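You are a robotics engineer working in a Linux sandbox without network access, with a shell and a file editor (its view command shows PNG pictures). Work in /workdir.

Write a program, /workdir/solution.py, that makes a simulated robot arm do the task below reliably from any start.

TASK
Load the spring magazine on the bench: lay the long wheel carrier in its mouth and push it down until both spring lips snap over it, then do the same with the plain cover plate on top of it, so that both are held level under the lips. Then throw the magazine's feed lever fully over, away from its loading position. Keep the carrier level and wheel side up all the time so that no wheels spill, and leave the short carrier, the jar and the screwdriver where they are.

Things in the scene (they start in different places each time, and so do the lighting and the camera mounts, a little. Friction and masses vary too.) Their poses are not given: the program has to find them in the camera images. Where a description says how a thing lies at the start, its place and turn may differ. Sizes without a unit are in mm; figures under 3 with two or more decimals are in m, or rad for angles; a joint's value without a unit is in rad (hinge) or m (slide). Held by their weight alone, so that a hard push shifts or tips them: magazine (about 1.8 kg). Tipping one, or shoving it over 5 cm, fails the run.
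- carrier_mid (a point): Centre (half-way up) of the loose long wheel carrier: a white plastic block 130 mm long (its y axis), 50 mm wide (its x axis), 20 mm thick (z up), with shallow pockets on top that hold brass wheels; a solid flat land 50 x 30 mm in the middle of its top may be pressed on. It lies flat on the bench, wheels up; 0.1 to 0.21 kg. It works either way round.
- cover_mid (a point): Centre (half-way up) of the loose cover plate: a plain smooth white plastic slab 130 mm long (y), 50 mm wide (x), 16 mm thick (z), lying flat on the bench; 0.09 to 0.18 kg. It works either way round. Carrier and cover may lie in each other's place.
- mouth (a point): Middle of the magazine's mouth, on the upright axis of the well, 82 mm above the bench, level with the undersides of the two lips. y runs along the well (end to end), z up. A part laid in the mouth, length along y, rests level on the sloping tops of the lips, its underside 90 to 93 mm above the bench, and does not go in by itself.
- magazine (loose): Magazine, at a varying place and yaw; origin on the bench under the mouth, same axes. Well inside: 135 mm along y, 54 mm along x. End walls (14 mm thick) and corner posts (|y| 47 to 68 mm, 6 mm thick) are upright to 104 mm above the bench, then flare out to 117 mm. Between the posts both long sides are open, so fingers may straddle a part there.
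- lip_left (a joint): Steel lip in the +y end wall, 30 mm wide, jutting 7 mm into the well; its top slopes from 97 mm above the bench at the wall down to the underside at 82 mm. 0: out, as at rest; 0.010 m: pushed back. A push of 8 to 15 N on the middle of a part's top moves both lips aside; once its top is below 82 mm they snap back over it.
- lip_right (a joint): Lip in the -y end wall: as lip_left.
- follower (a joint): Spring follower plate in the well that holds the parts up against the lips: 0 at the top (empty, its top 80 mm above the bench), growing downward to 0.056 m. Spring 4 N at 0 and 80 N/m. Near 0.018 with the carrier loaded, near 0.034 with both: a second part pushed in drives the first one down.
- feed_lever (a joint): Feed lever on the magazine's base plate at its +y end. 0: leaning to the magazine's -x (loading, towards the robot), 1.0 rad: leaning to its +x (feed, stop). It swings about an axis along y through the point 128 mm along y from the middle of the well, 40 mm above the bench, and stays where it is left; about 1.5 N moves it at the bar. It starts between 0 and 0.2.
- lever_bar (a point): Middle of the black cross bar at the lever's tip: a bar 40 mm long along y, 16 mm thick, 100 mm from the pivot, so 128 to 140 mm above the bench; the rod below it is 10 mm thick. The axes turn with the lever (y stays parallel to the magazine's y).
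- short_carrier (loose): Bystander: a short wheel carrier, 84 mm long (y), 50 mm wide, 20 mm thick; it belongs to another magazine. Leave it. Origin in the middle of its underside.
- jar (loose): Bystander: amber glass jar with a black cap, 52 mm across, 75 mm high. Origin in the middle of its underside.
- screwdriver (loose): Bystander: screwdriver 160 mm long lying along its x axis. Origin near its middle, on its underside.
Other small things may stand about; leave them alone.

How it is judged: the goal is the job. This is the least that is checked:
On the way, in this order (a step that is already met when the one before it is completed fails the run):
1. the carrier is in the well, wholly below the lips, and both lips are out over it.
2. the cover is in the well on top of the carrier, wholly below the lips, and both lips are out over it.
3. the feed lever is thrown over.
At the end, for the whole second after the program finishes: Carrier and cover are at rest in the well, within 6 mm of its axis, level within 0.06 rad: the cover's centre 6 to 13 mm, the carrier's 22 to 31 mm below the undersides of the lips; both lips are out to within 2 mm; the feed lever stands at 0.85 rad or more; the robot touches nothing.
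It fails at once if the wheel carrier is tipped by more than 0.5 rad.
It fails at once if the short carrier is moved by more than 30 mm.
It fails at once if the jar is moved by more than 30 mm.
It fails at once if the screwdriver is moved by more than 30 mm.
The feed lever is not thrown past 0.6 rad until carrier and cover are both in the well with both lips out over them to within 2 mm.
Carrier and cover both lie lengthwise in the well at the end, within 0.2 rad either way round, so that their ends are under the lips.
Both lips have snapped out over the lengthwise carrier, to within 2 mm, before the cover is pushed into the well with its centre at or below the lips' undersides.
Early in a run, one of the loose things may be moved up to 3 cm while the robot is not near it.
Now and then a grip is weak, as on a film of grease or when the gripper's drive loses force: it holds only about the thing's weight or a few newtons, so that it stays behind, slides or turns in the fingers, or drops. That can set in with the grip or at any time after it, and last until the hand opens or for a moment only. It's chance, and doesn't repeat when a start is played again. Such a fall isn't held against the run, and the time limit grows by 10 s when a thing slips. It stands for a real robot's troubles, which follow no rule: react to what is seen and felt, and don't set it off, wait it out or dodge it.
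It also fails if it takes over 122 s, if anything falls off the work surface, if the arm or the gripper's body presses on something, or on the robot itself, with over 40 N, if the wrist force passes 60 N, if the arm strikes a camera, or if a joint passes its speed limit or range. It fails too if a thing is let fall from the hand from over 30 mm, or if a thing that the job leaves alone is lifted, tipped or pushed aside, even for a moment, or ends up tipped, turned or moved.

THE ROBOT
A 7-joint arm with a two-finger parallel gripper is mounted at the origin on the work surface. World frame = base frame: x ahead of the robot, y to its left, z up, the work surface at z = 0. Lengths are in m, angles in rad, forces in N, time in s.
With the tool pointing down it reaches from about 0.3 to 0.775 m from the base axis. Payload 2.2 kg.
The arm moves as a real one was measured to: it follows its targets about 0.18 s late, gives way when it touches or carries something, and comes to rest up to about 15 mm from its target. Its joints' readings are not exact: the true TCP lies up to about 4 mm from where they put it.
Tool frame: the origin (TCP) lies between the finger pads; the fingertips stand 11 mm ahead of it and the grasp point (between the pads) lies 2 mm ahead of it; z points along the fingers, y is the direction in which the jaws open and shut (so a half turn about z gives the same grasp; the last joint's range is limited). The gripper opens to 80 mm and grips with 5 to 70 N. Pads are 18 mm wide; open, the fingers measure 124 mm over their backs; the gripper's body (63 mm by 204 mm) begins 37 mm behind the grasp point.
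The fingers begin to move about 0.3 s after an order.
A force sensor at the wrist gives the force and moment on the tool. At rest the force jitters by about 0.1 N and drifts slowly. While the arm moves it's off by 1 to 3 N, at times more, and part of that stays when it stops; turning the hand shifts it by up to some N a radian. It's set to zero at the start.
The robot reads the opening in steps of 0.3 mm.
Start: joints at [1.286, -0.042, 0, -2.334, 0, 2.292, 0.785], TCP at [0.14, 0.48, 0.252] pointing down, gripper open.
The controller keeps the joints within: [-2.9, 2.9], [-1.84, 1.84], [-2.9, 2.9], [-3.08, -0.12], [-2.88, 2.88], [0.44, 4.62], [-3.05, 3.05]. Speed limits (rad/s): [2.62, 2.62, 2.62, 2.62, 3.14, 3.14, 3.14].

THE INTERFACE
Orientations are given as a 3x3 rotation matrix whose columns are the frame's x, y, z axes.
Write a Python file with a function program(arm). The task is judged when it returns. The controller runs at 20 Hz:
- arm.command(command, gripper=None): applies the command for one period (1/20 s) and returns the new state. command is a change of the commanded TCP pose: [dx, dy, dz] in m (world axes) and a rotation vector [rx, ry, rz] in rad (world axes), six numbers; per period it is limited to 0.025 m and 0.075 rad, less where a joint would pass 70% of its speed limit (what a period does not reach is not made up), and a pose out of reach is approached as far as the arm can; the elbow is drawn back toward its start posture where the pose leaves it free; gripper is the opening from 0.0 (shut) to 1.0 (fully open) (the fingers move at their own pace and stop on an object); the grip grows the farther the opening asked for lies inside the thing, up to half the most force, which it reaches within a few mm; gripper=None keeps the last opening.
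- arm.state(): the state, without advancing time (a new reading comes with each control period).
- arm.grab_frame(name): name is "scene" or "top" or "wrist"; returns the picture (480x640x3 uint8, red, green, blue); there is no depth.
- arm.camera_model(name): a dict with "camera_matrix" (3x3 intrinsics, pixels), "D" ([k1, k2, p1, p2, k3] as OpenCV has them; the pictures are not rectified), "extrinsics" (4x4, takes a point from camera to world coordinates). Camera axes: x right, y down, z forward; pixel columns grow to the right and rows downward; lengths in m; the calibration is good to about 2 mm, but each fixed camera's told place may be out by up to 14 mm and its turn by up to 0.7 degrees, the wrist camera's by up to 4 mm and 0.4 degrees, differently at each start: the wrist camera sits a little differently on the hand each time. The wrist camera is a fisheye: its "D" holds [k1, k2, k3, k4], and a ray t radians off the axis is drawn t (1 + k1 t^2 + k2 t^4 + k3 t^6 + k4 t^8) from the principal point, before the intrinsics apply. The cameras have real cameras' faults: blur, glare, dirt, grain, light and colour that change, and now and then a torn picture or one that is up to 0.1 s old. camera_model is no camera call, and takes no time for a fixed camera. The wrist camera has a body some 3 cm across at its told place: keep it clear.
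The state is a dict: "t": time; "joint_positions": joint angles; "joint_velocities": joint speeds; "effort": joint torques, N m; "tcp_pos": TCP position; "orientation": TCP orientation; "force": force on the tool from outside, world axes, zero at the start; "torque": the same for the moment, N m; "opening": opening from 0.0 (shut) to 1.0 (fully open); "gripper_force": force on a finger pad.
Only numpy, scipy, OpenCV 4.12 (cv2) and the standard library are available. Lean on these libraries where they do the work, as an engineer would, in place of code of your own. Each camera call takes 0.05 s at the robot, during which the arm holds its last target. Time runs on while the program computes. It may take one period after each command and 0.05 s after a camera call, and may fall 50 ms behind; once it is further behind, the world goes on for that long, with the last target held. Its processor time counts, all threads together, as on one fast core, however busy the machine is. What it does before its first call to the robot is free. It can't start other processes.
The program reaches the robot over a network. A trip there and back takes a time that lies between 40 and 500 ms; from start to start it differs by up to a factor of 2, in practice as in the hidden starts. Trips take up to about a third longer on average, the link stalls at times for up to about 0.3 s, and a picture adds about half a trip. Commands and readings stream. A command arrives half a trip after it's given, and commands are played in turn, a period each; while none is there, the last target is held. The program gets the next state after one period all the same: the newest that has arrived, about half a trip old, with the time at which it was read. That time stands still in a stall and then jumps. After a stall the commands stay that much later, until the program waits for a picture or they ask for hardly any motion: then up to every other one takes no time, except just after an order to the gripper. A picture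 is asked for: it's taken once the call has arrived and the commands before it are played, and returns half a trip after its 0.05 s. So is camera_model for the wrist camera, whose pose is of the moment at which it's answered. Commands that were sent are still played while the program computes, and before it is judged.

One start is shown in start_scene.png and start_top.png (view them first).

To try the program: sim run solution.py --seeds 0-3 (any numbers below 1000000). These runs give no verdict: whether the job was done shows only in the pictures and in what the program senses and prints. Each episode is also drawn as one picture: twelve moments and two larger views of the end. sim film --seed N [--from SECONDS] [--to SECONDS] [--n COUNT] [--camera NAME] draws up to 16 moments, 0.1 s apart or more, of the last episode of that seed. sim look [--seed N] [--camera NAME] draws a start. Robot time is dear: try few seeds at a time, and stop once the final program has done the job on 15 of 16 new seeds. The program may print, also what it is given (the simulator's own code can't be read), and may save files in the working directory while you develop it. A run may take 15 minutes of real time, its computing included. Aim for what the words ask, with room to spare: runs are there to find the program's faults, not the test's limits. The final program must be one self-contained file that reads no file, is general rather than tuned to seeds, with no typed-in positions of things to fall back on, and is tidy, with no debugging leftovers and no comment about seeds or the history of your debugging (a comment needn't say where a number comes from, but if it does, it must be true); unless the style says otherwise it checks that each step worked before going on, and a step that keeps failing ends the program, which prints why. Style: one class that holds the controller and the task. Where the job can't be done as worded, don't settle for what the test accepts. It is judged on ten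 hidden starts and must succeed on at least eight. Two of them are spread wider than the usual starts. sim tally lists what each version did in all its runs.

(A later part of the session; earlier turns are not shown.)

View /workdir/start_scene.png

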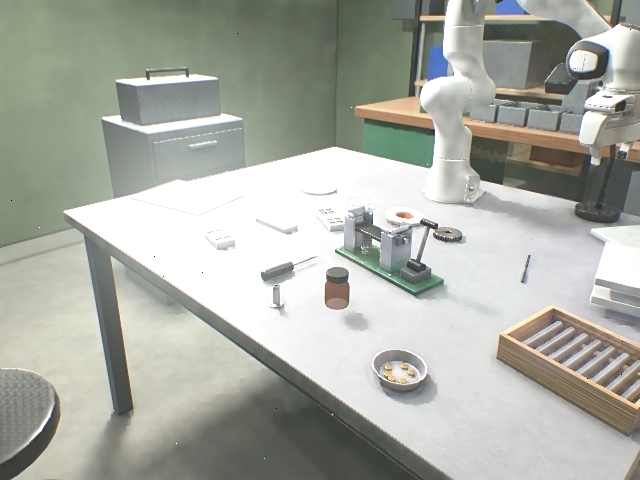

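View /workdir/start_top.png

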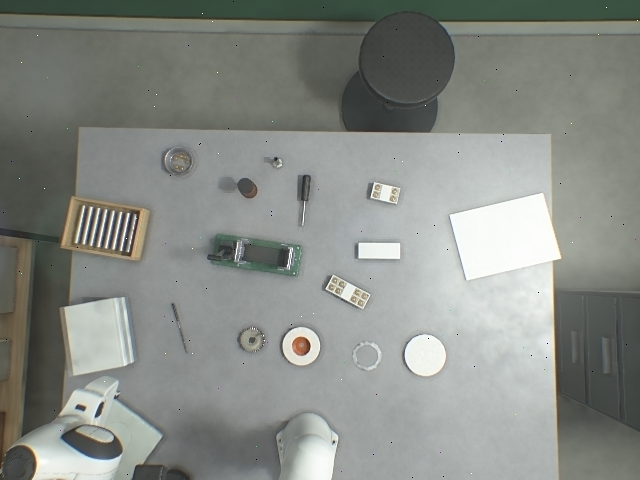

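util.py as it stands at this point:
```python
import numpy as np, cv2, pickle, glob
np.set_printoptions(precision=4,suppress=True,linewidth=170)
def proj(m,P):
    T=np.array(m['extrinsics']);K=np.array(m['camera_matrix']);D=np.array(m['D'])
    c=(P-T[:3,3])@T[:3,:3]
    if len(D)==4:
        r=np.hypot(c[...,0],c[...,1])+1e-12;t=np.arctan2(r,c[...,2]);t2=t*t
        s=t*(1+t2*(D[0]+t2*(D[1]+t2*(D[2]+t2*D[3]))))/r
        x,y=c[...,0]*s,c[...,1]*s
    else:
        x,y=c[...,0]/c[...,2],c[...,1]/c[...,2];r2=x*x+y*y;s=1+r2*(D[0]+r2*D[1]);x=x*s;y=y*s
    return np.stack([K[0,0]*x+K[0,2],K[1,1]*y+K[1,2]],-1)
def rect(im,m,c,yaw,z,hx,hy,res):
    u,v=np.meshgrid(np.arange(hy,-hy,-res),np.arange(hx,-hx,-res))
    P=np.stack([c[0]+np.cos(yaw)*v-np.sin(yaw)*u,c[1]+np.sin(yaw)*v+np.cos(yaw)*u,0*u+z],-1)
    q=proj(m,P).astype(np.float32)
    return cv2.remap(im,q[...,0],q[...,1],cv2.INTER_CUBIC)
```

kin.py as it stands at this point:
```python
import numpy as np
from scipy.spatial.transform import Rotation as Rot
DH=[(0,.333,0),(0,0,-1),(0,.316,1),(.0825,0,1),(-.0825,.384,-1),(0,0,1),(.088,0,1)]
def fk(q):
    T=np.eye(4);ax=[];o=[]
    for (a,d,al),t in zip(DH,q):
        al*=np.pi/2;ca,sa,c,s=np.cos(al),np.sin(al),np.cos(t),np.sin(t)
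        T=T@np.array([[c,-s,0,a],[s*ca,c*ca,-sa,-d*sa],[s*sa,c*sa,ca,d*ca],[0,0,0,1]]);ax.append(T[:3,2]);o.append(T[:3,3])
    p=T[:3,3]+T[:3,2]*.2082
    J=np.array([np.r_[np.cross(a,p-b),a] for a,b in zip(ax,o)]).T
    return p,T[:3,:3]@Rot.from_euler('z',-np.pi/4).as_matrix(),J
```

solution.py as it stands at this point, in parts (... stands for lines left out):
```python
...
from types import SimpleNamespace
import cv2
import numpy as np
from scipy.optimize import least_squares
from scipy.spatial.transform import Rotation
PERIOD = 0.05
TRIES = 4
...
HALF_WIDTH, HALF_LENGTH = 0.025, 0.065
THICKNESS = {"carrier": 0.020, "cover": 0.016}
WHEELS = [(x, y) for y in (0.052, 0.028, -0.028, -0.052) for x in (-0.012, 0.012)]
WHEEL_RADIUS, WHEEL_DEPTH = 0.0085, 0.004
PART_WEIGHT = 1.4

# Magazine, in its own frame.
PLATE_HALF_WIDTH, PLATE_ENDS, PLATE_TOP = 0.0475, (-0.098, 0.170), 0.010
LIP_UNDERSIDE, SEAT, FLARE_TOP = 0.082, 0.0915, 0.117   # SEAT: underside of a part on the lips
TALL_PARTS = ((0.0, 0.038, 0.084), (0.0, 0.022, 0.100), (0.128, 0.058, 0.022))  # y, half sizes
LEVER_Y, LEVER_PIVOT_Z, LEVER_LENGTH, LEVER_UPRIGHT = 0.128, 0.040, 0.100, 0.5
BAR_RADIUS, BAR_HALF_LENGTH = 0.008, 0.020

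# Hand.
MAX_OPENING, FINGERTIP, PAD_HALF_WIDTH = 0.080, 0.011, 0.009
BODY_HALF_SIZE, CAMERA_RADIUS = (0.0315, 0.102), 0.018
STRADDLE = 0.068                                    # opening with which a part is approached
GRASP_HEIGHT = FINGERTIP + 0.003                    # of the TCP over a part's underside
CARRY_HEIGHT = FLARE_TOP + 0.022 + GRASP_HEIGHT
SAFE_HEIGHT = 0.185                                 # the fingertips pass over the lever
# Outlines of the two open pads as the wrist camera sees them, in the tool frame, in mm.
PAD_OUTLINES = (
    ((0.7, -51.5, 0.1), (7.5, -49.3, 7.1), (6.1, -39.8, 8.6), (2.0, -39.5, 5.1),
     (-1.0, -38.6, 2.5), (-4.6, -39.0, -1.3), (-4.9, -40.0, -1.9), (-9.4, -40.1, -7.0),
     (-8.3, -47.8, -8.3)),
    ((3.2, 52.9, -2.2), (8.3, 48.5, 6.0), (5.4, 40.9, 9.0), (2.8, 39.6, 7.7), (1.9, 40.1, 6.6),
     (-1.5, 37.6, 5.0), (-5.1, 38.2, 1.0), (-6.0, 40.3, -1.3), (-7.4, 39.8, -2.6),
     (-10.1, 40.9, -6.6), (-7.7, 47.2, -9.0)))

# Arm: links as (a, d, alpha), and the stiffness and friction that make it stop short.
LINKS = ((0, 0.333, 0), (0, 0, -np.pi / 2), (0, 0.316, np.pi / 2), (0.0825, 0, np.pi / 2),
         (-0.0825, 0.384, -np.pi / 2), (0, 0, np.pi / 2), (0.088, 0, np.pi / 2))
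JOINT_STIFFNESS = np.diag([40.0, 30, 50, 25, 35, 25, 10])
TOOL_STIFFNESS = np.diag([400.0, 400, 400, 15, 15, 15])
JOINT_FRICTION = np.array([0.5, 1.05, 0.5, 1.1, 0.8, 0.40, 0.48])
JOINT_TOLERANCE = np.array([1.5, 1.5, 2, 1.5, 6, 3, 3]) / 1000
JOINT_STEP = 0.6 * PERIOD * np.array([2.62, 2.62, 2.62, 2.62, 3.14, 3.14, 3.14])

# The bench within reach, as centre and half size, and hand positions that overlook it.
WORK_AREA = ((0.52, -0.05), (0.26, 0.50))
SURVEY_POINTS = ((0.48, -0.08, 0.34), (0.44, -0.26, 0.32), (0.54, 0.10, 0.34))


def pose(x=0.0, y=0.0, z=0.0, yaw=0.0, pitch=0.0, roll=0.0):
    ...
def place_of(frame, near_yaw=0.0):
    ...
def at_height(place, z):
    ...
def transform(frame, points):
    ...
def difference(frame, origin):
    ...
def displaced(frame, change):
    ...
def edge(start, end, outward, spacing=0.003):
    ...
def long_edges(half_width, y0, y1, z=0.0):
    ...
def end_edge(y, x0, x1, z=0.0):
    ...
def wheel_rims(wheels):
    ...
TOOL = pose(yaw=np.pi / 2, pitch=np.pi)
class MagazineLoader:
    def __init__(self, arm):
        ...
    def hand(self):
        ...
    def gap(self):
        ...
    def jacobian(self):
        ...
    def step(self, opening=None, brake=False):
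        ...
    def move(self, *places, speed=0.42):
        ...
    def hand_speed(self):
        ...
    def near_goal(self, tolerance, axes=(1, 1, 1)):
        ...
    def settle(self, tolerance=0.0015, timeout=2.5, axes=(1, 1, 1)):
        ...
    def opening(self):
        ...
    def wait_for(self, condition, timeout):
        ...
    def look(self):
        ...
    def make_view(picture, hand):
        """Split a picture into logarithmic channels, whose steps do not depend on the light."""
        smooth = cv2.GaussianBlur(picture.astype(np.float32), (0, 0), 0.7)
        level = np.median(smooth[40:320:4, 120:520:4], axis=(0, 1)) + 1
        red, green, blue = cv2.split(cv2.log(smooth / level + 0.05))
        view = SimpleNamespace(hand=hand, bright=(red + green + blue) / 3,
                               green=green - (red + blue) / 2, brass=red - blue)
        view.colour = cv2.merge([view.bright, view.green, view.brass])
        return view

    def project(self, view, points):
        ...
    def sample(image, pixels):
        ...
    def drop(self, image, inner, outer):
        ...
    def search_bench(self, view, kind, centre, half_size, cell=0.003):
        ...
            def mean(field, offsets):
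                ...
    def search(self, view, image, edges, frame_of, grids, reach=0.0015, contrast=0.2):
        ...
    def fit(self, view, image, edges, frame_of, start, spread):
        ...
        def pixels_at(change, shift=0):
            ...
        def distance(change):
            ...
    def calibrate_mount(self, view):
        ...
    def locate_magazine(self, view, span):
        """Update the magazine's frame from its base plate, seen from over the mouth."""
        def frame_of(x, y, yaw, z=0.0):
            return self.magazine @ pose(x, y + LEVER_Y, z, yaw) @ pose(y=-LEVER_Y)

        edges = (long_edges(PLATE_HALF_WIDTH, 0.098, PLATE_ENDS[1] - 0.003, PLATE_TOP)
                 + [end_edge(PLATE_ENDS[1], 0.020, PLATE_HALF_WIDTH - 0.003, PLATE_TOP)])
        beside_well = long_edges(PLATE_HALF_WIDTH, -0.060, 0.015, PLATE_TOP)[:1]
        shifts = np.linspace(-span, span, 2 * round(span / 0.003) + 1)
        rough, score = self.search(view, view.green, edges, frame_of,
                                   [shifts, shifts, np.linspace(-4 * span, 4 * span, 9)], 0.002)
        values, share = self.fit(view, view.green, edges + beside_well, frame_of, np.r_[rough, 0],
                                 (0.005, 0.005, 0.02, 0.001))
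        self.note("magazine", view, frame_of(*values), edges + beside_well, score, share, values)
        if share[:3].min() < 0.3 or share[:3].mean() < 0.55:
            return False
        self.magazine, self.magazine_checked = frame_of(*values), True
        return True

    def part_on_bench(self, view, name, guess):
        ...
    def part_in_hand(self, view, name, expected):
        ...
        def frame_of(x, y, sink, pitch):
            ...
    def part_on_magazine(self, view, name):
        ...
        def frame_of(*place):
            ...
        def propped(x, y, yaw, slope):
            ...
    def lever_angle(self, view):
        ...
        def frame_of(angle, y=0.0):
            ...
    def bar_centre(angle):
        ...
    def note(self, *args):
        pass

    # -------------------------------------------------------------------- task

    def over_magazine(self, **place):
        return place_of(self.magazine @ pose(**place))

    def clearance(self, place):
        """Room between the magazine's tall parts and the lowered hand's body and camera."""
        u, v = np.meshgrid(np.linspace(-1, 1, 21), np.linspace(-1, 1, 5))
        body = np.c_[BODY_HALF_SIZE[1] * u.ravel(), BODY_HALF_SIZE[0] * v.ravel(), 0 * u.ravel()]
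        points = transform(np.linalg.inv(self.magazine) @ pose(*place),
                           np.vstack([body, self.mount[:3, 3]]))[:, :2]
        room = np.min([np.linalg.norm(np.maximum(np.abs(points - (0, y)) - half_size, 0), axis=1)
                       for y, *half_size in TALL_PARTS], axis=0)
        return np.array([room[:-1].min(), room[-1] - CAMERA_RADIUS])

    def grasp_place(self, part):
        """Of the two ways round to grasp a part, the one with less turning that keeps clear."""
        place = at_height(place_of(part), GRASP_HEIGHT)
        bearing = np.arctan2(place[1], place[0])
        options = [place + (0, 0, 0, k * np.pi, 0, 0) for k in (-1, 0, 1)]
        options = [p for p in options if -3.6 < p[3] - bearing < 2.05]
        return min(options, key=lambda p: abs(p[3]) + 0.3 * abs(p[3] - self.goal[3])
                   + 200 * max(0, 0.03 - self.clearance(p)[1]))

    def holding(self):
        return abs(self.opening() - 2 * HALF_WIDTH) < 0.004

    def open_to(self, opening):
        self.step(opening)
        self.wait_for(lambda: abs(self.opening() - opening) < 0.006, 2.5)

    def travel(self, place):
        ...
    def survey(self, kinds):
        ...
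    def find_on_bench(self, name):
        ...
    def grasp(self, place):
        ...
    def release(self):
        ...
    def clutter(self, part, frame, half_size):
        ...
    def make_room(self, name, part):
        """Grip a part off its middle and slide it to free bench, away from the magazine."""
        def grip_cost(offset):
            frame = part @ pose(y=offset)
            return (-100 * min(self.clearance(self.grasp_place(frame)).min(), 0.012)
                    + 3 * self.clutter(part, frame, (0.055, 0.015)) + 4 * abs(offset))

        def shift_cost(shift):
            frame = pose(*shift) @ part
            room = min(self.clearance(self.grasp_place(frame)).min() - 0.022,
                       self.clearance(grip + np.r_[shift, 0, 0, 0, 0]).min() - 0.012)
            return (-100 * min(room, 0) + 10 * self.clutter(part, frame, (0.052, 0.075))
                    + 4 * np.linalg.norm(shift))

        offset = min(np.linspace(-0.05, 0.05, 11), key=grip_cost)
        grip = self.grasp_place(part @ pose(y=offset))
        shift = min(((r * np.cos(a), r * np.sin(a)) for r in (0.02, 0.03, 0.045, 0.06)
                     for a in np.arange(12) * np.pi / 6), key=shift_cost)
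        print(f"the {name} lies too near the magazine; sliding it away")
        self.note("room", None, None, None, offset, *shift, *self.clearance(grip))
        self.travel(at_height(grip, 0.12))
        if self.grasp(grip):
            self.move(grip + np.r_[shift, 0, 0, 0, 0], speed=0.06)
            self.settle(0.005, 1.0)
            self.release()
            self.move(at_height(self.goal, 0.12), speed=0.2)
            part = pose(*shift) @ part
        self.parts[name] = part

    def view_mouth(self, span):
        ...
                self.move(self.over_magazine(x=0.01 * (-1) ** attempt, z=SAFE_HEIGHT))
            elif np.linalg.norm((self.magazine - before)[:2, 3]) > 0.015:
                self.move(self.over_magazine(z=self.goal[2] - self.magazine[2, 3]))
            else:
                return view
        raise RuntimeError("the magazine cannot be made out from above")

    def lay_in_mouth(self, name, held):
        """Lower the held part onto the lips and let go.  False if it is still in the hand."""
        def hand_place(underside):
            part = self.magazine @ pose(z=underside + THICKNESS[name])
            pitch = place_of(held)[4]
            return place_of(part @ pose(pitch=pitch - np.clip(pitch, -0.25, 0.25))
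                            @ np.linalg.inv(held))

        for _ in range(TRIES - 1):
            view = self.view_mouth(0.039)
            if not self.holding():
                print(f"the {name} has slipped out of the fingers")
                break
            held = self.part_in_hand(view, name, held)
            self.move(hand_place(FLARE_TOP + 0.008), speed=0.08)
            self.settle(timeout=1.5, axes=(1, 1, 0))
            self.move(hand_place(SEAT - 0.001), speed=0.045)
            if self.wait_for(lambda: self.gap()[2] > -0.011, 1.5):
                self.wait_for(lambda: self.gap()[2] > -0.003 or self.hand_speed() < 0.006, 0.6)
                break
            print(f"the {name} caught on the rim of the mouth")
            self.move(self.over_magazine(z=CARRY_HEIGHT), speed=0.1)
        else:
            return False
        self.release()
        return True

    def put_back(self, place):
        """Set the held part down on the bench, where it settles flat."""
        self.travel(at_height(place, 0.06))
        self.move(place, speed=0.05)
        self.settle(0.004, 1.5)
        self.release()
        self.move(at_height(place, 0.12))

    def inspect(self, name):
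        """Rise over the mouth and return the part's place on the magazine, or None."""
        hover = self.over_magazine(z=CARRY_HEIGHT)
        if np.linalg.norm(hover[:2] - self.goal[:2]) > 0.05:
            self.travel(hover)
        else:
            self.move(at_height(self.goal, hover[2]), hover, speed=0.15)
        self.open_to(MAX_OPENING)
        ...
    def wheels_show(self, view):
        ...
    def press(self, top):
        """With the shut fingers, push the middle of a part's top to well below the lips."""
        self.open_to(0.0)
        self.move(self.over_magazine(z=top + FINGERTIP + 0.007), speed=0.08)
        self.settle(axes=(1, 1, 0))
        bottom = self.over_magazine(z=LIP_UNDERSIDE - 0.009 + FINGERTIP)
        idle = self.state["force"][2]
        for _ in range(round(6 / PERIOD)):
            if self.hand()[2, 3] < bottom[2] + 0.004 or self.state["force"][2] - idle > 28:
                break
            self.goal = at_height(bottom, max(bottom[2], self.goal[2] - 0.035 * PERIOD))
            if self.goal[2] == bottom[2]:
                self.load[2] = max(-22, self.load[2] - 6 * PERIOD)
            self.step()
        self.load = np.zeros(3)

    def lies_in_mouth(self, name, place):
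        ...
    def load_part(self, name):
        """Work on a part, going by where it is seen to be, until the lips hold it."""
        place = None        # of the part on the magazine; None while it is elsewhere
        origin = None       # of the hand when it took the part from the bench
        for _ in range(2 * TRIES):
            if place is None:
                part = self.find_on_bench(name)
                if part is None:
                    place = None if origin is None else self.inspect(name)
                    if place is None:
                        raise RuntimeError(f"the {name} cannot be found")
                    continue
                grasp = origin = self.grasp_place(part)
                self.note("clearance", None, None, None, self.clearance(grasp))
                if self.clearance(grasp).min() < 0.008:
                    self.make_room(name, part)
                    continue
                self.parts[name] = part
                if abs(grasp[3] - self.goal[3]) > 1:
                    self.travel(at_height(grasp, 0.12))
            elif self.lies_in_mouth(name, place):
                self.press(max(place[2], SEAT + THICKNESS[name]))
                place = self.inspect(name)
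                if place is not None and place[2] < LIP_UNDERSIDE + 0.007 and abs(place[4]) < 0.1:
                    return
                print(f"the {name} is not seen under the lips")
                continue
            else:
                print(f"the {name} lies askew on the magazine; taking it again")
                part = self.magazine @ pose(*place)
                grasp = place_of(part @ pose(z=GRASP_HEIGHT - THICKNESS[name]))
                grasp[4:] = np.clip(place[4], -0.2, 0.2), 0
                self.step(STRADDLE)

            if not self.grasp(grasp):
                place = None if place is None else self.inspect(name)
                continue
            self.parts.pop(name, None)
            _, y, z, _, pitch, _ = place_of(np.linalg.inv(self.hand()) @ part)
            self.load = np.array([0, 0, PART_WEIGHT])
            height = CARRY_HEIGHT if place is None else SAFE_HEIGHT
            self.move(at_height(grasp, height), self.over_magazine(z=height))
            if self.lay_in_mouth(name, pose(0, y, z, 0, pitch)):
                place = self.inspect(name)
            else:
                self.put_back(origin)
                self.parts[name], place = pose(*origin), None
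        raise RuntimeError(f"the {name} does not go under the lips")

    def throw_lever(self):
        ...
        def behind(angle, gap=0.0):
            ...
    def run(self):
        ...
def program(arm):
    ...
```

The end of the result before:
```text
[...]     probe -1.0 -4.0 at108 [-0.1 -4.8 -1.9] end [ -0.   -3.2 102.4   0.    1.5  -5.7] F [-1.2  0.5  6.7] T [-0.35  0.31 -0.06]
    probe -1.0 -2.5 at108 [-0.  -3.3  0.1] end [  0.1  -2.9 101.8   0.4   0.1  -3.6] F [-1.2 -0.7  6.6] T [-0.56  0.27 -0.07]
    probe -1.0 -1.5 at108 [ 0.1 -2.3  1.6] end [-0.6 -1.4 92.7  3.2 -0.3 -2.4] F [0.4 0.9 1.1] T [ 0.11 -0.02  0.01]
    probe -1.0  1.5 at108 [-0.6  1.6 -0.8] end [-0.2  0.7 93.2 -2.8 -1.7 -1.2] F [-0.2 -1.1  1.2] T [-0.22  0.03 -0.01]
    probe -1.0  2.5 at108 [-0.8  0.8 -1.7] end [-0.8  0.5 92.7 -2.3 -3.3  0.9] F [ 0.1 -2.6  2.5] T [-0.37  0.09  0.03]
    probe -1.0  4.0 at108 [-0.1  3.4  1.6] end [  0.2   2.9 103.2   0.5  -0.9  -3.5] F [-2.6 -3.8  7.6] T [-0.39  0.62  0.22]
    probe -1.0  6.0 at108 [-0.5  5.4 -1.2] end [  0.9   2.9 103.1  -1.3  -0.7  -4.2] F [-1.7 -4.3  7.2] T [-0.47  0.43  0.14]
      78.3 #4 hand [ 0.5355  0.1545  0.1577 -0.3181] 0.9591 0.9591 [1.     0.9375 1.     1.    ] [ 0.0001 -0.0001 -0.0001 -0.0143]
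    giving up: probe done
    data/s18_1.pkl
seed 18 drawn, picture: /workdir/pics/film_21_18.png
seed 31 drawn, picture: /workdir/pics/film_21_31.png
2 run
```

```bash
cd /workdir; cat > bundle.py <<'EOF'
from util import *
import solution as S,sys
from scipy.optimize import least_squares
from scipy.spatial.transform import Rotation as Rot
from kin import fk
np.set_printoptions(precision=1)
PL=S.long_edges(.0475,-.09,.165,.01)+[S.end_edge(y,.02,.044,.01) for y in S.PLATE_ENDS]
CO=S.long_edges(.025,-.06,.06)+[S.end_edge(y,0,.022) for y in(-.065,.065)]
runs=[]
for f in sys.argv[1:]:
    d=pickle.load(open(f'data/{f}.pkl','rb'))
    L=S.MagazineLoader.__new__(S.MagazineLoader);L.mount=d['mount'].copy();L.intrinsics=d['K'];L.distortion=d['D']
    V=lambda i:L.make_view(d['shots'][i]['picture'],d['shots'][i]['hand'])
    obs=[];N=d['notes']
    def add(obj,i,P,ch,E,srch):
        v=V(i);im=getattr(v,ch);fo=lambda *a:P@S.pose(*a)
        g=np.arange(-.016,.0161,.002)
        x=L.search(v,im,E,fo,[g,g,(0,),np.linspace(-.04,.04,9)],.002)[0] if srch else [0]*4
        x,s=L.fit(v,im,E,fo,x,[.005,.005,.003,.03])
        if s.mean()<.5: return
        pts=np.vstack(E)[:,:3];pts=pts[::max(1,len(pts)//16)]
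        obs.append((obj,v,pts,L.project(v,S.transform(fo(*x),pts)),d['shots'][i]['state']['joint_positions'],i))
    B=[n for n in N if n[0]=='bench'];M=[n for n in N if n[0]=='magazine'];objs=[B[0][2],M[-1][2]]
    add(0,0,B[0][2],'brass',S.wheel_rims(S.WHEELS),1);add(0,B[0][1],B[0][2],'brass',S.wheel_rims(S.WHEELS),0)
    add(1,0,M[-1][2],'green',PL,1)
    E=S.long_edges(.0475,.098,.167,.01)+[S.end_edge(.17,.02,.044,.01)]+S.long_edges(.0475,-.06,.015,.01)[:1]
    add(1,M[-1][1],M[-1][2],'green',E,0)
    lv=[n for n in N if n[0]=='lever']
    if lv:add(1,lv[-1][1],M[-1][2],'green',PL,1)
    m0=L.mount.copy()
    def res(p):
        L.mount=S.pose(*p[:3]*0,*p[:3])@m0 if 0 else S.pose(*p[11:14],*p[:3])@m0
        r=[(L.project(v,S.transform(objs[o]@S.pose(*p[3+4*o:7+4*o]),pts))-px).ravel() for o,v,pts,px,q,i in obs]
        return np.r_[np.concatenate(r),p[11:14]*3000]
    r0=least_squares(lambda p:res(np.r_[0,0,0,p,0,0,0]),np.zeros(8));r=least_squares(res,np.zeros(14))
    print(f,len(obs),'rms %.2f -> %.2f'%(np.sqrt(np.mean(r0.fun**2)),np.sqrt(np.mean(r.fun**2))),'yaw,pitch,roll mrad',r.x[:3]*1e3,'t',r.x[11:]*1e3,'mag',r.x[7:11]*1e3)
EOF
python3 bundle.py s13_1 s7_0 s9_0 s25_0 s18_0 s18_1 s31_1 s45_0 s72_0 s39_0
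```

```text
s13_1 5 rms 2.03 -> 1.07 yaw,pitch,roll mrad [14.3  1.7 14.9] t [ 1.3 -0.6 -0. ] mag [-0.4 -0.  -2.1  9.2]
s7_0 5 rms 1.30 -> 0.87 yaw,pitch,roll mrad [ 6.4  3.6 12.8] t [ 1.3 -0.1  0. ] mag [ 0.   0.8 -1.4  5.2]
s9_0 5 rms 1.81 -> 1.09 yaw,pitch,roll mrad [10.1 -1.6 14.7] t [ 1.3 -0.2  0. ] mag [-0.3  0.2 -2.   7.5]
s25_0 5 rms 1.36 -> 1.04 yaw,pitch,roll mrad [ 2.4 -6.7 11.8] t [1.5 0.9 0.1] mag [ 0.1  0.3 -1.8 -1. ]
s18_0 5 rms 1.94 -> 1.14 yaw,pitch,roll mrad [ 9.6 -2.1 15.6] t [ 1.8 -0.4  0. ] mag [-0.7 -0.1 -2.3  1.4]
s18_1 4 rms 2.29 -> 0.43 yaw,pitch,roll mrad [ 14.6 -11.   19.5] t [-0.2 -0.2  0. ] mag [-2.8 -2.1 -0.1 13.4]
s31_1 4 rms 2.75 -> 0.42 yaw,pitch,roll mrad [ 14.7 -11.3  24.9] t [-0.1 -0.1  0. ] mag [-3.3 -2.1  0.2 14.1]
s45_0 5 rms 1.89 -> 1.12 yaw,pitch,roll mrad [-6.7 -2.6 19.5] t [ 1.2 -0.6  0. ] mag [ -1.9  -0.3  -2.  -14. ]
s72_0 5 rms 3.06 -> 1.69 yaw,pitch,roll mrad [-16.3 -26.1  23.6] t [0.8 0.8 0. ] mag [ -4.   -1.5  -4.3 -22.3]
s39_0 5 rms 3.04 -> 1.41 yaw,pitch,roll mrad [-29.7  32.7  24.7] t [ 0.5 -2.4  0. ] mag [ -2.5   2.6   1.4 -33.9]
```

```bash
cd /workdir; python3 - <<'EOF'
s=open('bundle.py').read()
s=s[:s.index("    m0=L.mount.copy()")]+'''    runs.append((L,L.mount.copy(),L.intrinsics.copy(),objs,obs))
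from scipy.sparse import lil_matrix
def hand(q,dq,H):
    J=fk(q)[2];return S.displaced(H,J@dq)
NG=3+3+7+4+7
def solve(name,use):
    mask=np.zeros(NG)
    for k in use: mask[{'rot':slice(0,3),'t':slice(3,6),'q':slice(6,13),'K':slice(13,17),'sag':slice(17,24)}[k]]=1
    pre=[[(fk(o[4])[2],o[1].hand.copy()) for o in r[4]] for r in runs]
    def one(k,g,p):
        L,m0,K0,objs,obs=runs[k];g=g*mask
        L.mount=S.pose(*(g[3:6]+p[11:14]),*(g[:3]+p[:3]))@m0;K=K0.copy();K[0,2]+=g[13]*247;K[1,2]+=g[14]*247;K[0,0]*=1+g[15];K[1,1]*=1+g[16];L.intrinsics=K
        r=[]
        for (o,v,pts,px,q,i),(J,H) in zip(obs,pre[k]):
            w=S.SimpleNamespace(hand=S.displaced(H,J@(g[6:13]+p[14:21])))
            r.append((L.project(w,S.transform(objs[o]@S.pose(*p[3+4*o:7+4*o]),pts))-px).ravel()/4)
        return np.r_[np.concatenate(r)/.25,p[:3]/.004,p[11:14]/.0004,p[14:21]/QS]
    def res(x): return np.concatenate([one(k,x[:NG],x[NG+21*k:NG+21*k+21]) for k in range(len(runs))]+[x[:NG]/np.r_[[.03]*3,[.002]*3,[.01]*7,[.02]*4,[.01]*7]])
    n=NG+21*len(runs);sp=lil_matrix((len(res(np.zeros(n))),n));sp[:,:NG]=1;a=0
    for k in range(len(runs)):
        m=len(one(k,np.zeros(NG),np.zeros(21)));sp[a:a+m,NG+21*k:NG+21*k+21]=1;a+=m
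    r=least_squares(res,np.zeros(n),jac_sparsity=sp,x_scale=1e-3,max_nfev=8,tr_options=dict(atol=1e-10,btol=1e-10))
    g=r.x[:NG]*1e3;print(name,QS,'cost %.0f'%r.cost,'rot',g[:3],'t',g[3:6],'q',g[6:13],'K',g[13:17])
for QS in (1e-4,0.002):
  for use in ([],['rot','t'],['q'],['rot','t','q'],['K','t'],['rot','t','q','K']): solve('+'.join(use),use)
'''
open('bundle2.py','w').write(s)
EOF
python3 bundle2.py s13_1 s7_0 s9_0 s25_0 s18_0 s18_1 s31_1 s45_0
```

```text
 0.0001 cost 685 rot [0. 0. 0.] t [0. 0. 0.] q [0. 0. 0. 0. 0. 0. 0.] K [0. 0. 0. 0.]
rot+t 0.0001 cost 450 rot [ 9.7  2.9 24.9] t [ 4.1 -0.8  5.6] q [0. 0. 0. 0. 0. 0. 0.] K [0. 0. 0. 0.]
q 0.0001 cost 172 rot [-0.  0.  0.] t [0. 0. 0.] q [  1.2  -3.2  -6.9 -18.3  15.4  12.6 -20. ] K [0. 0. 0. 0.]
rot+t+q 0.0001 cost 154 rot [ 19.3 -11.   -8.7] t [-1.1  0.8  0.5] q [ -0.3  -0.2  -5.5 -20.9  19.8  18.3  -4.2] K [0. 0. 0. 0.]
K+t 0.0001 cost 487 rot [0. 0. 0.] t [ 5.5 -1.2  5.7] q [0. 0. 0. 0. 0. 0. 0.] K [18.  11.4  7.7 18.8]
rot+t+q+K 0.0001 cost 110 rot [ 15.5 -38.6   6.1] t [-2.5 -1.3  1.7] q [ -0.5  -1.1  -6.1 -19.4  20.8  16.3  -4.6] K [-15.5  27.5  -2.7   4.6]
 0.002 cost 439 rot [-0.  0.  0.] t [0. 0. 0.] q [0. 0. 0. 0. 0. 0. 0.] K [0. 0. 0. 0.]
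rot+t 0.002 cost 340 rot [14.4  3.8 14.5] t [ 2.4 -1.2  3. ] q [0. 0. 0. 0. 0. 0. 0.] K [0. 0. 0. 0.]
q 0.002 cost 163 rot [0. 0. 0.] t [0. 0. 0.] q [  2.1  -2.8  -8.2 -18.6  15.1  12.7 -20. ] K [0. 0. 0. 0.]
rot+t+q 0.002 cost 147 rot [ 20.4 -10.5  -9.2] t [-1.1  0.7  0.3] q [  0.6   0.9  -6.8 -20.6  19.9  18.   -3.5] K [0. 0. 0. 0.]
K+t 0.002 cost 373 rot [-0.  0.  0.] t [ 3.2 -2.3  3.3] q [0. 0. 0. 0. 0. 0. 0.] K [ 9.5 13.5  7.2 15.7]
rot+t+q+K 0.002 cost 102 rot [ 18.5 -38.9   4.4] t [-2.3 -1.5  0.6] q [  0.5   2.4  -7.4 -17.6  21.5  15.6  -2.9] K [-14.   29.6  -0.8   6.9]
```

```bash
cd /workdir; python3 - <<'EOF'
from util import *
import solution as S
o=[]
for f,i in (('s45_0',5),('s45_0',6),('s45_0',8),('s9_0',7)):
    d=pickle.load(open(f'data/{f}.pkl','rb'));v=S.MagazineLoader.make_view(d['shots'][i]['picture'],None)
    g=np.clip(60+v.green*600,0,255).astype(np.uint8)[40:400,250:470];k=2.2
    im=cv2.cvtColor(cv2.resize(g,None,fx=k,fy=k,interpolation=cv2.INTER_NEAREST),cv2.COLOR_GRAY2BGR)
    n=[n for n in d['notes'] if n[0]=='magazine' and n[1]==i][0]
    for q in n[4][::3]-[250,40]: cv2.circle(im,tuple(np.round(((q+.5)*k-.5)*16).astype(int).tolist()),12,(0,0,255),-1,cv2.LINE_AA,4)
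    o.append(im)
cv2.imwrite('m.png',np.hstack(o))
EOF
```

View /workdir/m.png

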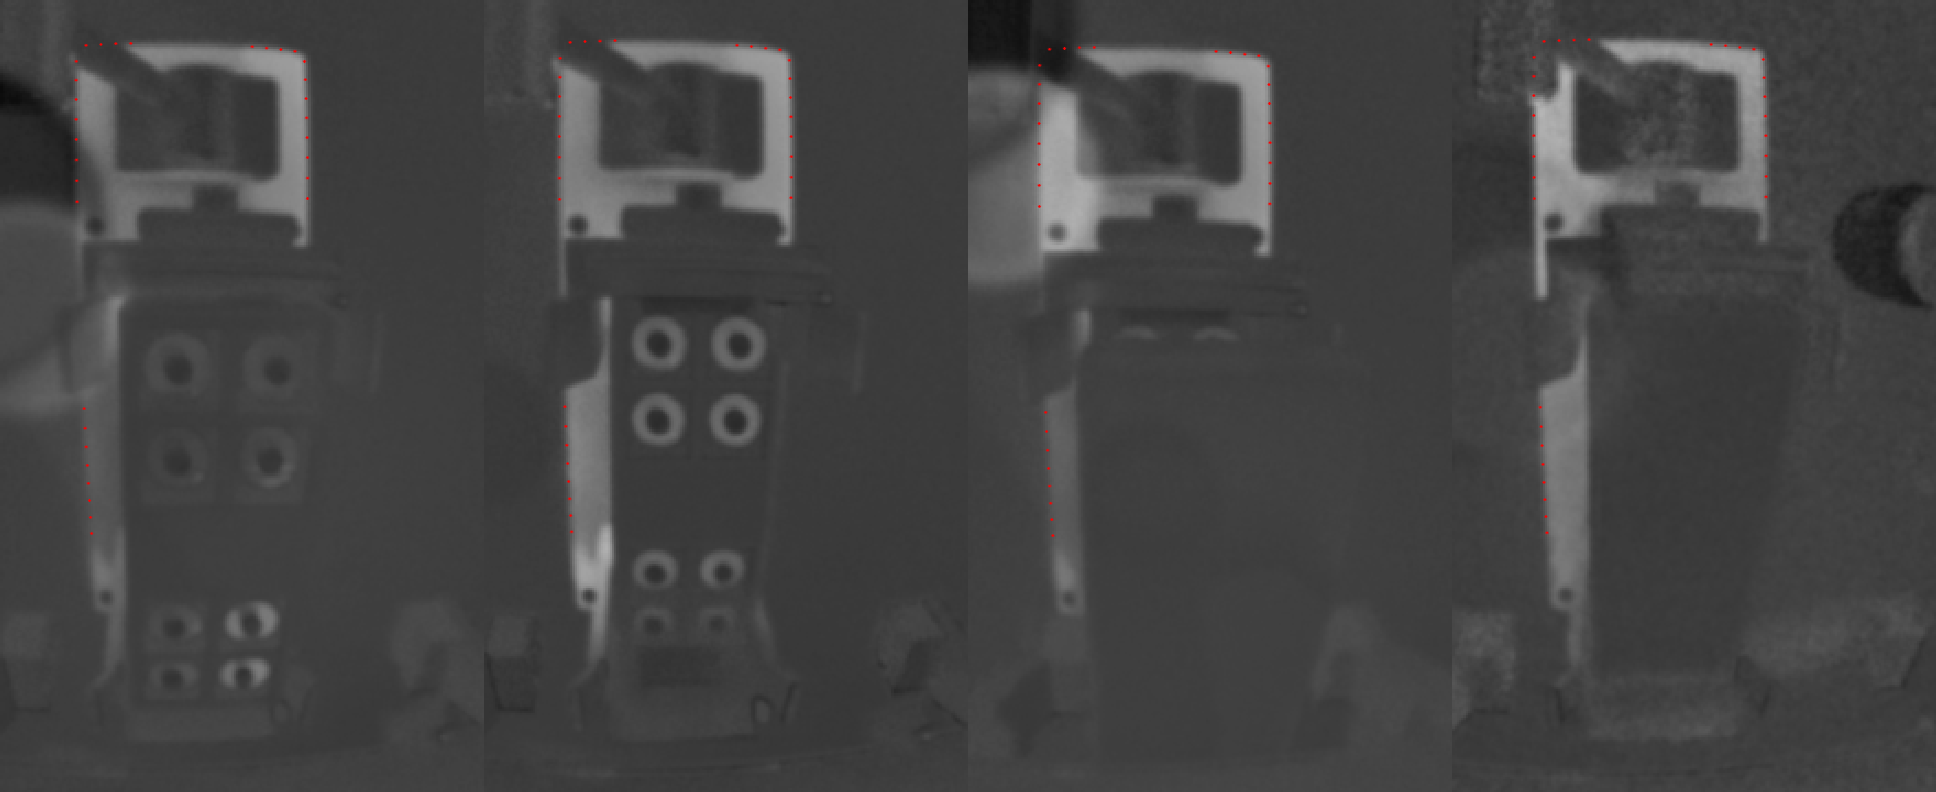

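```bash
cd /workdir; cp solution.py v2.py; python3 - <<'EOF'
s=open('solution.py').read()
def between(a,b,new):
    global s
    i=s.index(a);j=s.index(b,i);s=s[:i]+new+s[j:]
def rep(a,b):
    global s
    assert s.count(a)==1,(a,s.count(a));s=s.replace(a,b)
rep("green=green - (red + blue) / 2","green=2 * green - red - blue")
rep("cv2.merge([view.bright, view.green, view.brass])","cv2.merge([view.bright, view.green / 2, view.brass])")
rep("[end_edge(PLATE_ENDS[1], 0.020, PLATE","[end_edge(PLATE_ENDS[1], 0, PLATE")
rep("[0.5, 1.05, 0.5, 1.1, 0.8, 0.40, 0.48]","[0.55, 1.05, 0.55, 1.1, 0.9, 0.40, 0.5]")
rep("TALL_PARTS = ((0.0, 0.038, 0.084), (0.0, 0.022, 0.100), (0.128, 0.058, 0.022))  # y, half sizes\n",
"""# Footprints (middle y, half sizes) of the walls and posts, the lips' housings and the lever.
TALL_PARTS = ((0.0, 0.038, 0.083), (0.0, 0.022, 0.100), (0.128, 0.058, 0.022))
# A held part enters the well most freely 2 mm towards -x of where the pictures put the mouth.
AIM_X = -0.002
""")
rep("BODY_HALF_SIZE, CAMERA_RADIUS = (0.0315, 0.102), 0.018","BODY_HALF_SIZE, BODY_SPAN, CAMERA_RADIUS = (0.102, 0.0315), (0.035, 0.105), 0.018")
between('    def clearance','    def holding','''    def clearance(self, place):
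        """Room between the magazine's tall parts and the hand's (body, camera); < 0 if none."""
        body = np.stack(np.meshgrid(*(np.linspace(-h, h, 11) for h in BODY_HALF_SIZE), BODY_SPAN), -1)
        points = transform(np.linalg.inv(self.magazine) @ pose(*place),
                           np.vstack([body.reshape(-1, 3), self.mount[:3, 3]]))
        beyond = np.array([np.abs(points[:, :2] - (0, y)) - half for y, *half in TALL_PARTS])
        room = (np.linalg.norm(np.maximum(beyond, 0), axis=2) + np.minimum(beyond.max(2), 0)).min(0)
        return np.array([room[:-1].min(), room[-1] - CAMERA_RADIUS])

    def grasp_place(self, part, lean=0.0):
        """Of the two ways round to grasp a part, the one with less turning that keeps clear.

        With lean, the hand is pitched about the jaws' axis, towards the part's -y end.
        """
        x, y, _, yaw, _, _ = place_of(part)
        z = GRASP_HEIGHT + PAD_HALF_WIDTH * abs(lean)
        options = [np.array([x, y, z, yaw + k * np.pi, (-1) ** k * lean, 0]) for k in (-1, 0, 1)]
        options = [p for p in options if YAW_RANGE[0] < p[3] - np.arctan2(y, x) < YAW_RANGE[1]]
        return min(options, key=lambda p: abs(p[3]) + 0.3 * abs(p[3] - self.goal[3])
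                   + 200 * max(0, 0.03 - self.clearance(p)[1]))

''')
rep("JOINT_STEP =","YAW_RANGE = (-3.6, 2.05)    # of the hand, from the arm's bearing, that the last joint allows\nJOINT_STEP =")
between('        def grip_cost','        def shift_cost','''        def grip_cost(option):
            offset, lean = option
            frame = part @ pose(y=offset)
            return (-100 * min(self.clearance(self.grasp_place(frame, lean)).min(), 0.012)
                    + 3 * self.clutter(part, frame, (0.055, 0.015)) + 4 * abs(offset) + abs(lean))

''')
rep('''            room = min(self.clearance(self.grasp_place(frame)).min() - 0.022,
                       self.clearance(grip + np.r_[shift, 0, 0, 0, 0]).min() - 0.012)''','''            room = min(self.clearance(self.grasp_place(frame)).min() - 0.022,
                       self.clearance(grip + np.r_[shift, 0, 0, 0, 0]).min() - 0.008)''')
rep('''        offset = min(np.linspace(-0.05, 0.05, 11), key=grip_cost)
        grip = self.grasp_place(part @ pose(y=offset))
''','''        offset, lean = min(((offset, lean) for offset in np.linspace(-0.05, 0.05, 11)
                            for lean in (0, -0.4 * np.sign(offset))), key=grip_cost)
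        grip = self.grasp_place(part @ pose(y=offset), lean)
''')
rep("offset, *shift,","offset, lean, *shift,")
rep("        self.travel(at_height(grip, 0.12))\n","        self.travel(at_height(grip, 0.13))\n")
between('    def lay_in_mouth','    def put_back','''    def lay_in_mouth(self, name, held):
        """Lower the held part onto the lips and let go.  False if it is still in the hand."""
        def hand_place(underside, x=0.0, y=0.0):
            pitch = place_of(held)[4]
            part = pose(AIM_X + x, y, underside + THICKNESS[name],
                        pitch=pitch - np.clip(pitch, -0.25, 0.25))
            return place_of(self.magazine @ part @ np.linalg.inv(held))

        def seated():
            return self.hand()[2, 3] < hand_place(SEAT)[2] + 0.006

        for _ in range(2):
            view = self.view_mouth(0.039)
            if not self.holding():
                print(f"the {name} has slipped out of the fingers")
                break
            held = self.part_in_hand(view, name, held)
            self.move(hand_place(FLARE_TOP + 0.008), speed=0.08)
            self.settle(timeout=1.5, axes=(1, 1, 0))
            self.move(hand_place(SEAT), speed=0.045)
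            if not self.wait_for(seated, 1.0):
                print(f"the {name} has caught on the rim of the well; feeling for the way in")
                for u in np.linspace(0, 1, 70):
                    radius, angle = 0.003 + 0.005 * u, 4 * np.pi * u
                    self.goal = hand_place(SEAT + 0.003, -radius * np.cos(angle), radius * np.sin(angle))
                    self.step()
                    if seated():
                        break
                self.move(hand_place(SEAT))
            if self.wait_for(seated, 0.6):
                break
            self.move(self.over_magazine(z=CARRY_HEIGHT), speed=0.1)
        else:
            return False
        self.release()
        return True

''')
rep("self.move(self.over_magazine(z=top + FINGERTIP + 0.007), speed=0.08)","self.move(self.over_magazine(x=AIM_X, z=top + FINGERTIP + 0.007), speed=0.08)")
rep("bottom = self.over_magazine(z=","bottom = self.over_magazine(x=AIM_X, z=")
rep("place[2] < LIP_UNDERSIDE + 0.007 and abs(place[4]) < 0.1:","place[2] < LIP_UNDERSIDE + 0.005:")
open('solution.py','w').write(s)
EOF
cat > replay.py <<'EOF'
from util import *
import solution as S,sys,time
np.set_printoptions(precision=3)
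which=sys.argv[1].split(',')
for f in sys.argv[2:]:
    d=pickle.load(open(f'data/{f}.pkl','rb'))
    L=S.MagazineLoader.__new__(S.MagazineLoader);L.intrinsics=d['K'];L.distortion=d['D'];L.goal=np.zeros(6)
    out=[];L.note=lambda w,v,fr,e,*i:out.append(' '.join(str(np.round(x,4)) for x in i))
    if 'survey' in which:
        L.mount=d['mount'];v=L.make_view(d['shots'][0]['picture'],d['shots'][0]['hand']);r=[]
        for k in ('magazine','carrier','cover'):
            P,sc=L.search_bench(v,k,*S.WORK_AREA);w=S.SimpleNamespace(**vars(v))
            E=S.transform(P,np.array([[-1,-1,0],[1,-1,0],[1,1,0],[-1,1,0]])*((.07,.19,0) if k=='magazine' else (.035,.075,0)))
            m=np.zeros((480,640),np.uint8);cv2.fillConvexPoly(m,L.project(v,E).astype(np.int32),1)
            pic=cv2.inpaint(d['shots'][0]['picture'],cv2.dilate(m,np.ones((7,7))),3,cv2.INPAINT_TELEA)
            r.append('%s %.2f null %.2f'%(k,sc,L.search_bench(L.make_view(pic,v.hand),k,*S.WORK_AREA)[1]))
        print(f,*r)
    for fn,i,args,M,mount in d.get('calls',[]):
        if fn not in which: continue
        L.magazine=M;L.mount=mount.copy();out.clear();t=time.process_time()
        r=getattr(L,fn)(L.make_view(d['shots'][i]['picture'],d['shots'][i]['hand']),*args)
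        print(f,i,fn,[a for a in args if isinstance(a,str)],r is not None and r is not False,' | '.join(out),'%.2fs'%(time.process_time()-t))
EOF
python3 replay.py survey s7_0 s9_0 s25_0 s18_0 s13_1 s31_0 s45_0 s72_0 s39_0;  python3 replay.py locate_magazine s45_0 s39_0
python3 - <<'EOF'
from util import *
import solution as S
for f,i in (('s31_0',6),('s45_0',2),('s72_0',2),('s39_0',6)):
    d=pickle.load(open(f'data/{f}.pkl','rb'))
    L=S.MagazineLoader.__new__(S.MagazineLoader);L.intrinsics=d['K'];L.distortion=d['D'];L.mount=d['mount'];L.parts={}
    L.goal=S.place_of(d['shots'][i]['hand']);L.magazine=d['shots'][i]['magazine'];L.overview=L.make_view(d['shots'][0]['picture'],d['shots'][0]['hand'])
    P=[n[2] for n in d['notes'] if n[1]==i and n[0]=='bench'][0]
    L.note=lambda *a:print(np.round(a[4:],3));L.travel=lambda p:0;L.grasp=lambda p:False
    import time;t=time.process_time();print(L.clearance(L.grasp_place(P)));L.make_room('x',P);print(time.process_time()-t)
EOF
```

```text
s7_0 magazine 0.83 null 0.16 carrier 0.87 null 0.39 cover 0.87 null 0.43
s9_0 magazine 0.52 null 0.19 carrier 0.92 null 0.42 cover 0.98 null 0.57
s25_0 magazine 0.77 null 0.14 carrier 0.98 null 0.45 cover 0.94 null 0.70
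s18_0 magazine 0.44 null 0.17 carrier 0.90 null 0.40 cover 0.98 null 0.56
s13_1 magazine 0.75 null 0.16 carrier 0.96 null 0.40 cover 0.94 null 0.67
s31_0 magazine 0.74 null 0.20 carrier 0.93 null 0.40 cover 0.97 null 0.49
s45_0 magazine 0.66 null 0.14 carrier 0.91 null 0.54 cover 0.97 null 0.48
s72_0 magazine 0.78 null 0.20 carrier 0.89 null 0.43 cover 0.97 null 0.48
s39_0 magazine 0.71 null 0.14 carrier 0.91 null 0.42 cover 0.98 null 0.50
s45_0 1 locate_magazine [] True 0.6371 [0.652 1.    0.841 1.   ] [-0.     0.009  0.023  0.001] 0.19s
s45_0 4 locate_magazine [] True 0.6343 [0.87  1.    0.841 0.96 ] [-0.001 -0.001  0.004  0.001] 0.22s
s45_0 5 locate_magazine [] True 0.6147 [0.913 1.    0.818 0.24 ] [-0.    -0.001 -0.004  0.001] 0.07s
s45_0 6 locate_magazine [] True 0.6505 [0.87  1.    0.818 0.96 ] [-0.    -0.    -0.006  0.   ] 0.07s
s45_0 8 locate_magazine [] True 0.6224 [0.826 1.    0.864 0.52 ] [ 0.    -0.001 -0.003 -0.   ] 0.17s
s45_0 9 locate_magazine [] True 0.6236 [0.826 1.    0.818 0.   ] [-0.     0.     0.005  0.001] 0.07s
s45_0 10 locate_magazine [] True 0.6619 [0.87  1.    0.818 1.   ] [ 0.    -0.    -0.003 -0.   ] 0.07s
s45_0 11 locate_magazine [] True 0.6671 [0.87  1.    0.818 1.   ] [ 0.    -0.    -0.002 -0.   ] 0.04s
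s45_0 12 locate_magazine [] True 0.6792 [0.913 1.    0.818 1.   ] [ 0.    -0.    -0.    -0.001] 0.04s
s39_0 2 locate_magazine [] True 0.6276 [0.913 0.913 0.523 0.   ] [0.016 0.008 0.002 0.003] 0.17s
s39_0 3 locate_magazine [] True 0.7431 [0.87  1.    0.682 1.   ] [ 0.001 -0.    -0.009 -0.001] 0.20s
s39_0 4 locate_magazine [] True 0.7472 [0.826 1.    0.705 1.   ] [-0.001  0.     0.005 -0.   ] 0.07s
s39_0 5 locate_magazine [] True 0.7543 [0.783 1.    0.682 1.   ] [ 0. -0. -0. -0.] 0.08s
s39_0 8 locate_magazine [] True 0.7522 [0.826 1.    0.75  1.   ] [ 0.    -0.    -0.002 -0.   ] 0.17s
s39_0 9 locate_magazine [] True 0.7586 [0.739 1.    0.705 1.   ] [-0.    -0.001  0.002  0.   ] 0.07s
s39_0 10 locate_magazine [] True 0.7616 [0.739 1.    0.705 1.   ] [ 0.    -0.    -0.001  0.   ] 0.07s
[-0.0223  0.076 ]
the x lies too near the magazine; sliding it away
[-0.05   0.4   -0.03  -0.052  0.017  0.073]
0.1352064719999999
[-0.0097  0.0458]
the x lies too near the magazine; sliding it away
[-0.03   0.     0.023 -0.039  0.018  0.038]
0.13789410899999988
[-0.0015  0.1079]
the x lies too near the magazine; sliding it away
[-0.04   0.    -0.03   0.     0.012  0.1  ]
0.1350085139999999
[-0.0057  0.1042]
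the x lies too near the magazine; sliding it away
[-0.05   0.    -0.    -0.03   0.013  0.096]
0.133441331
```

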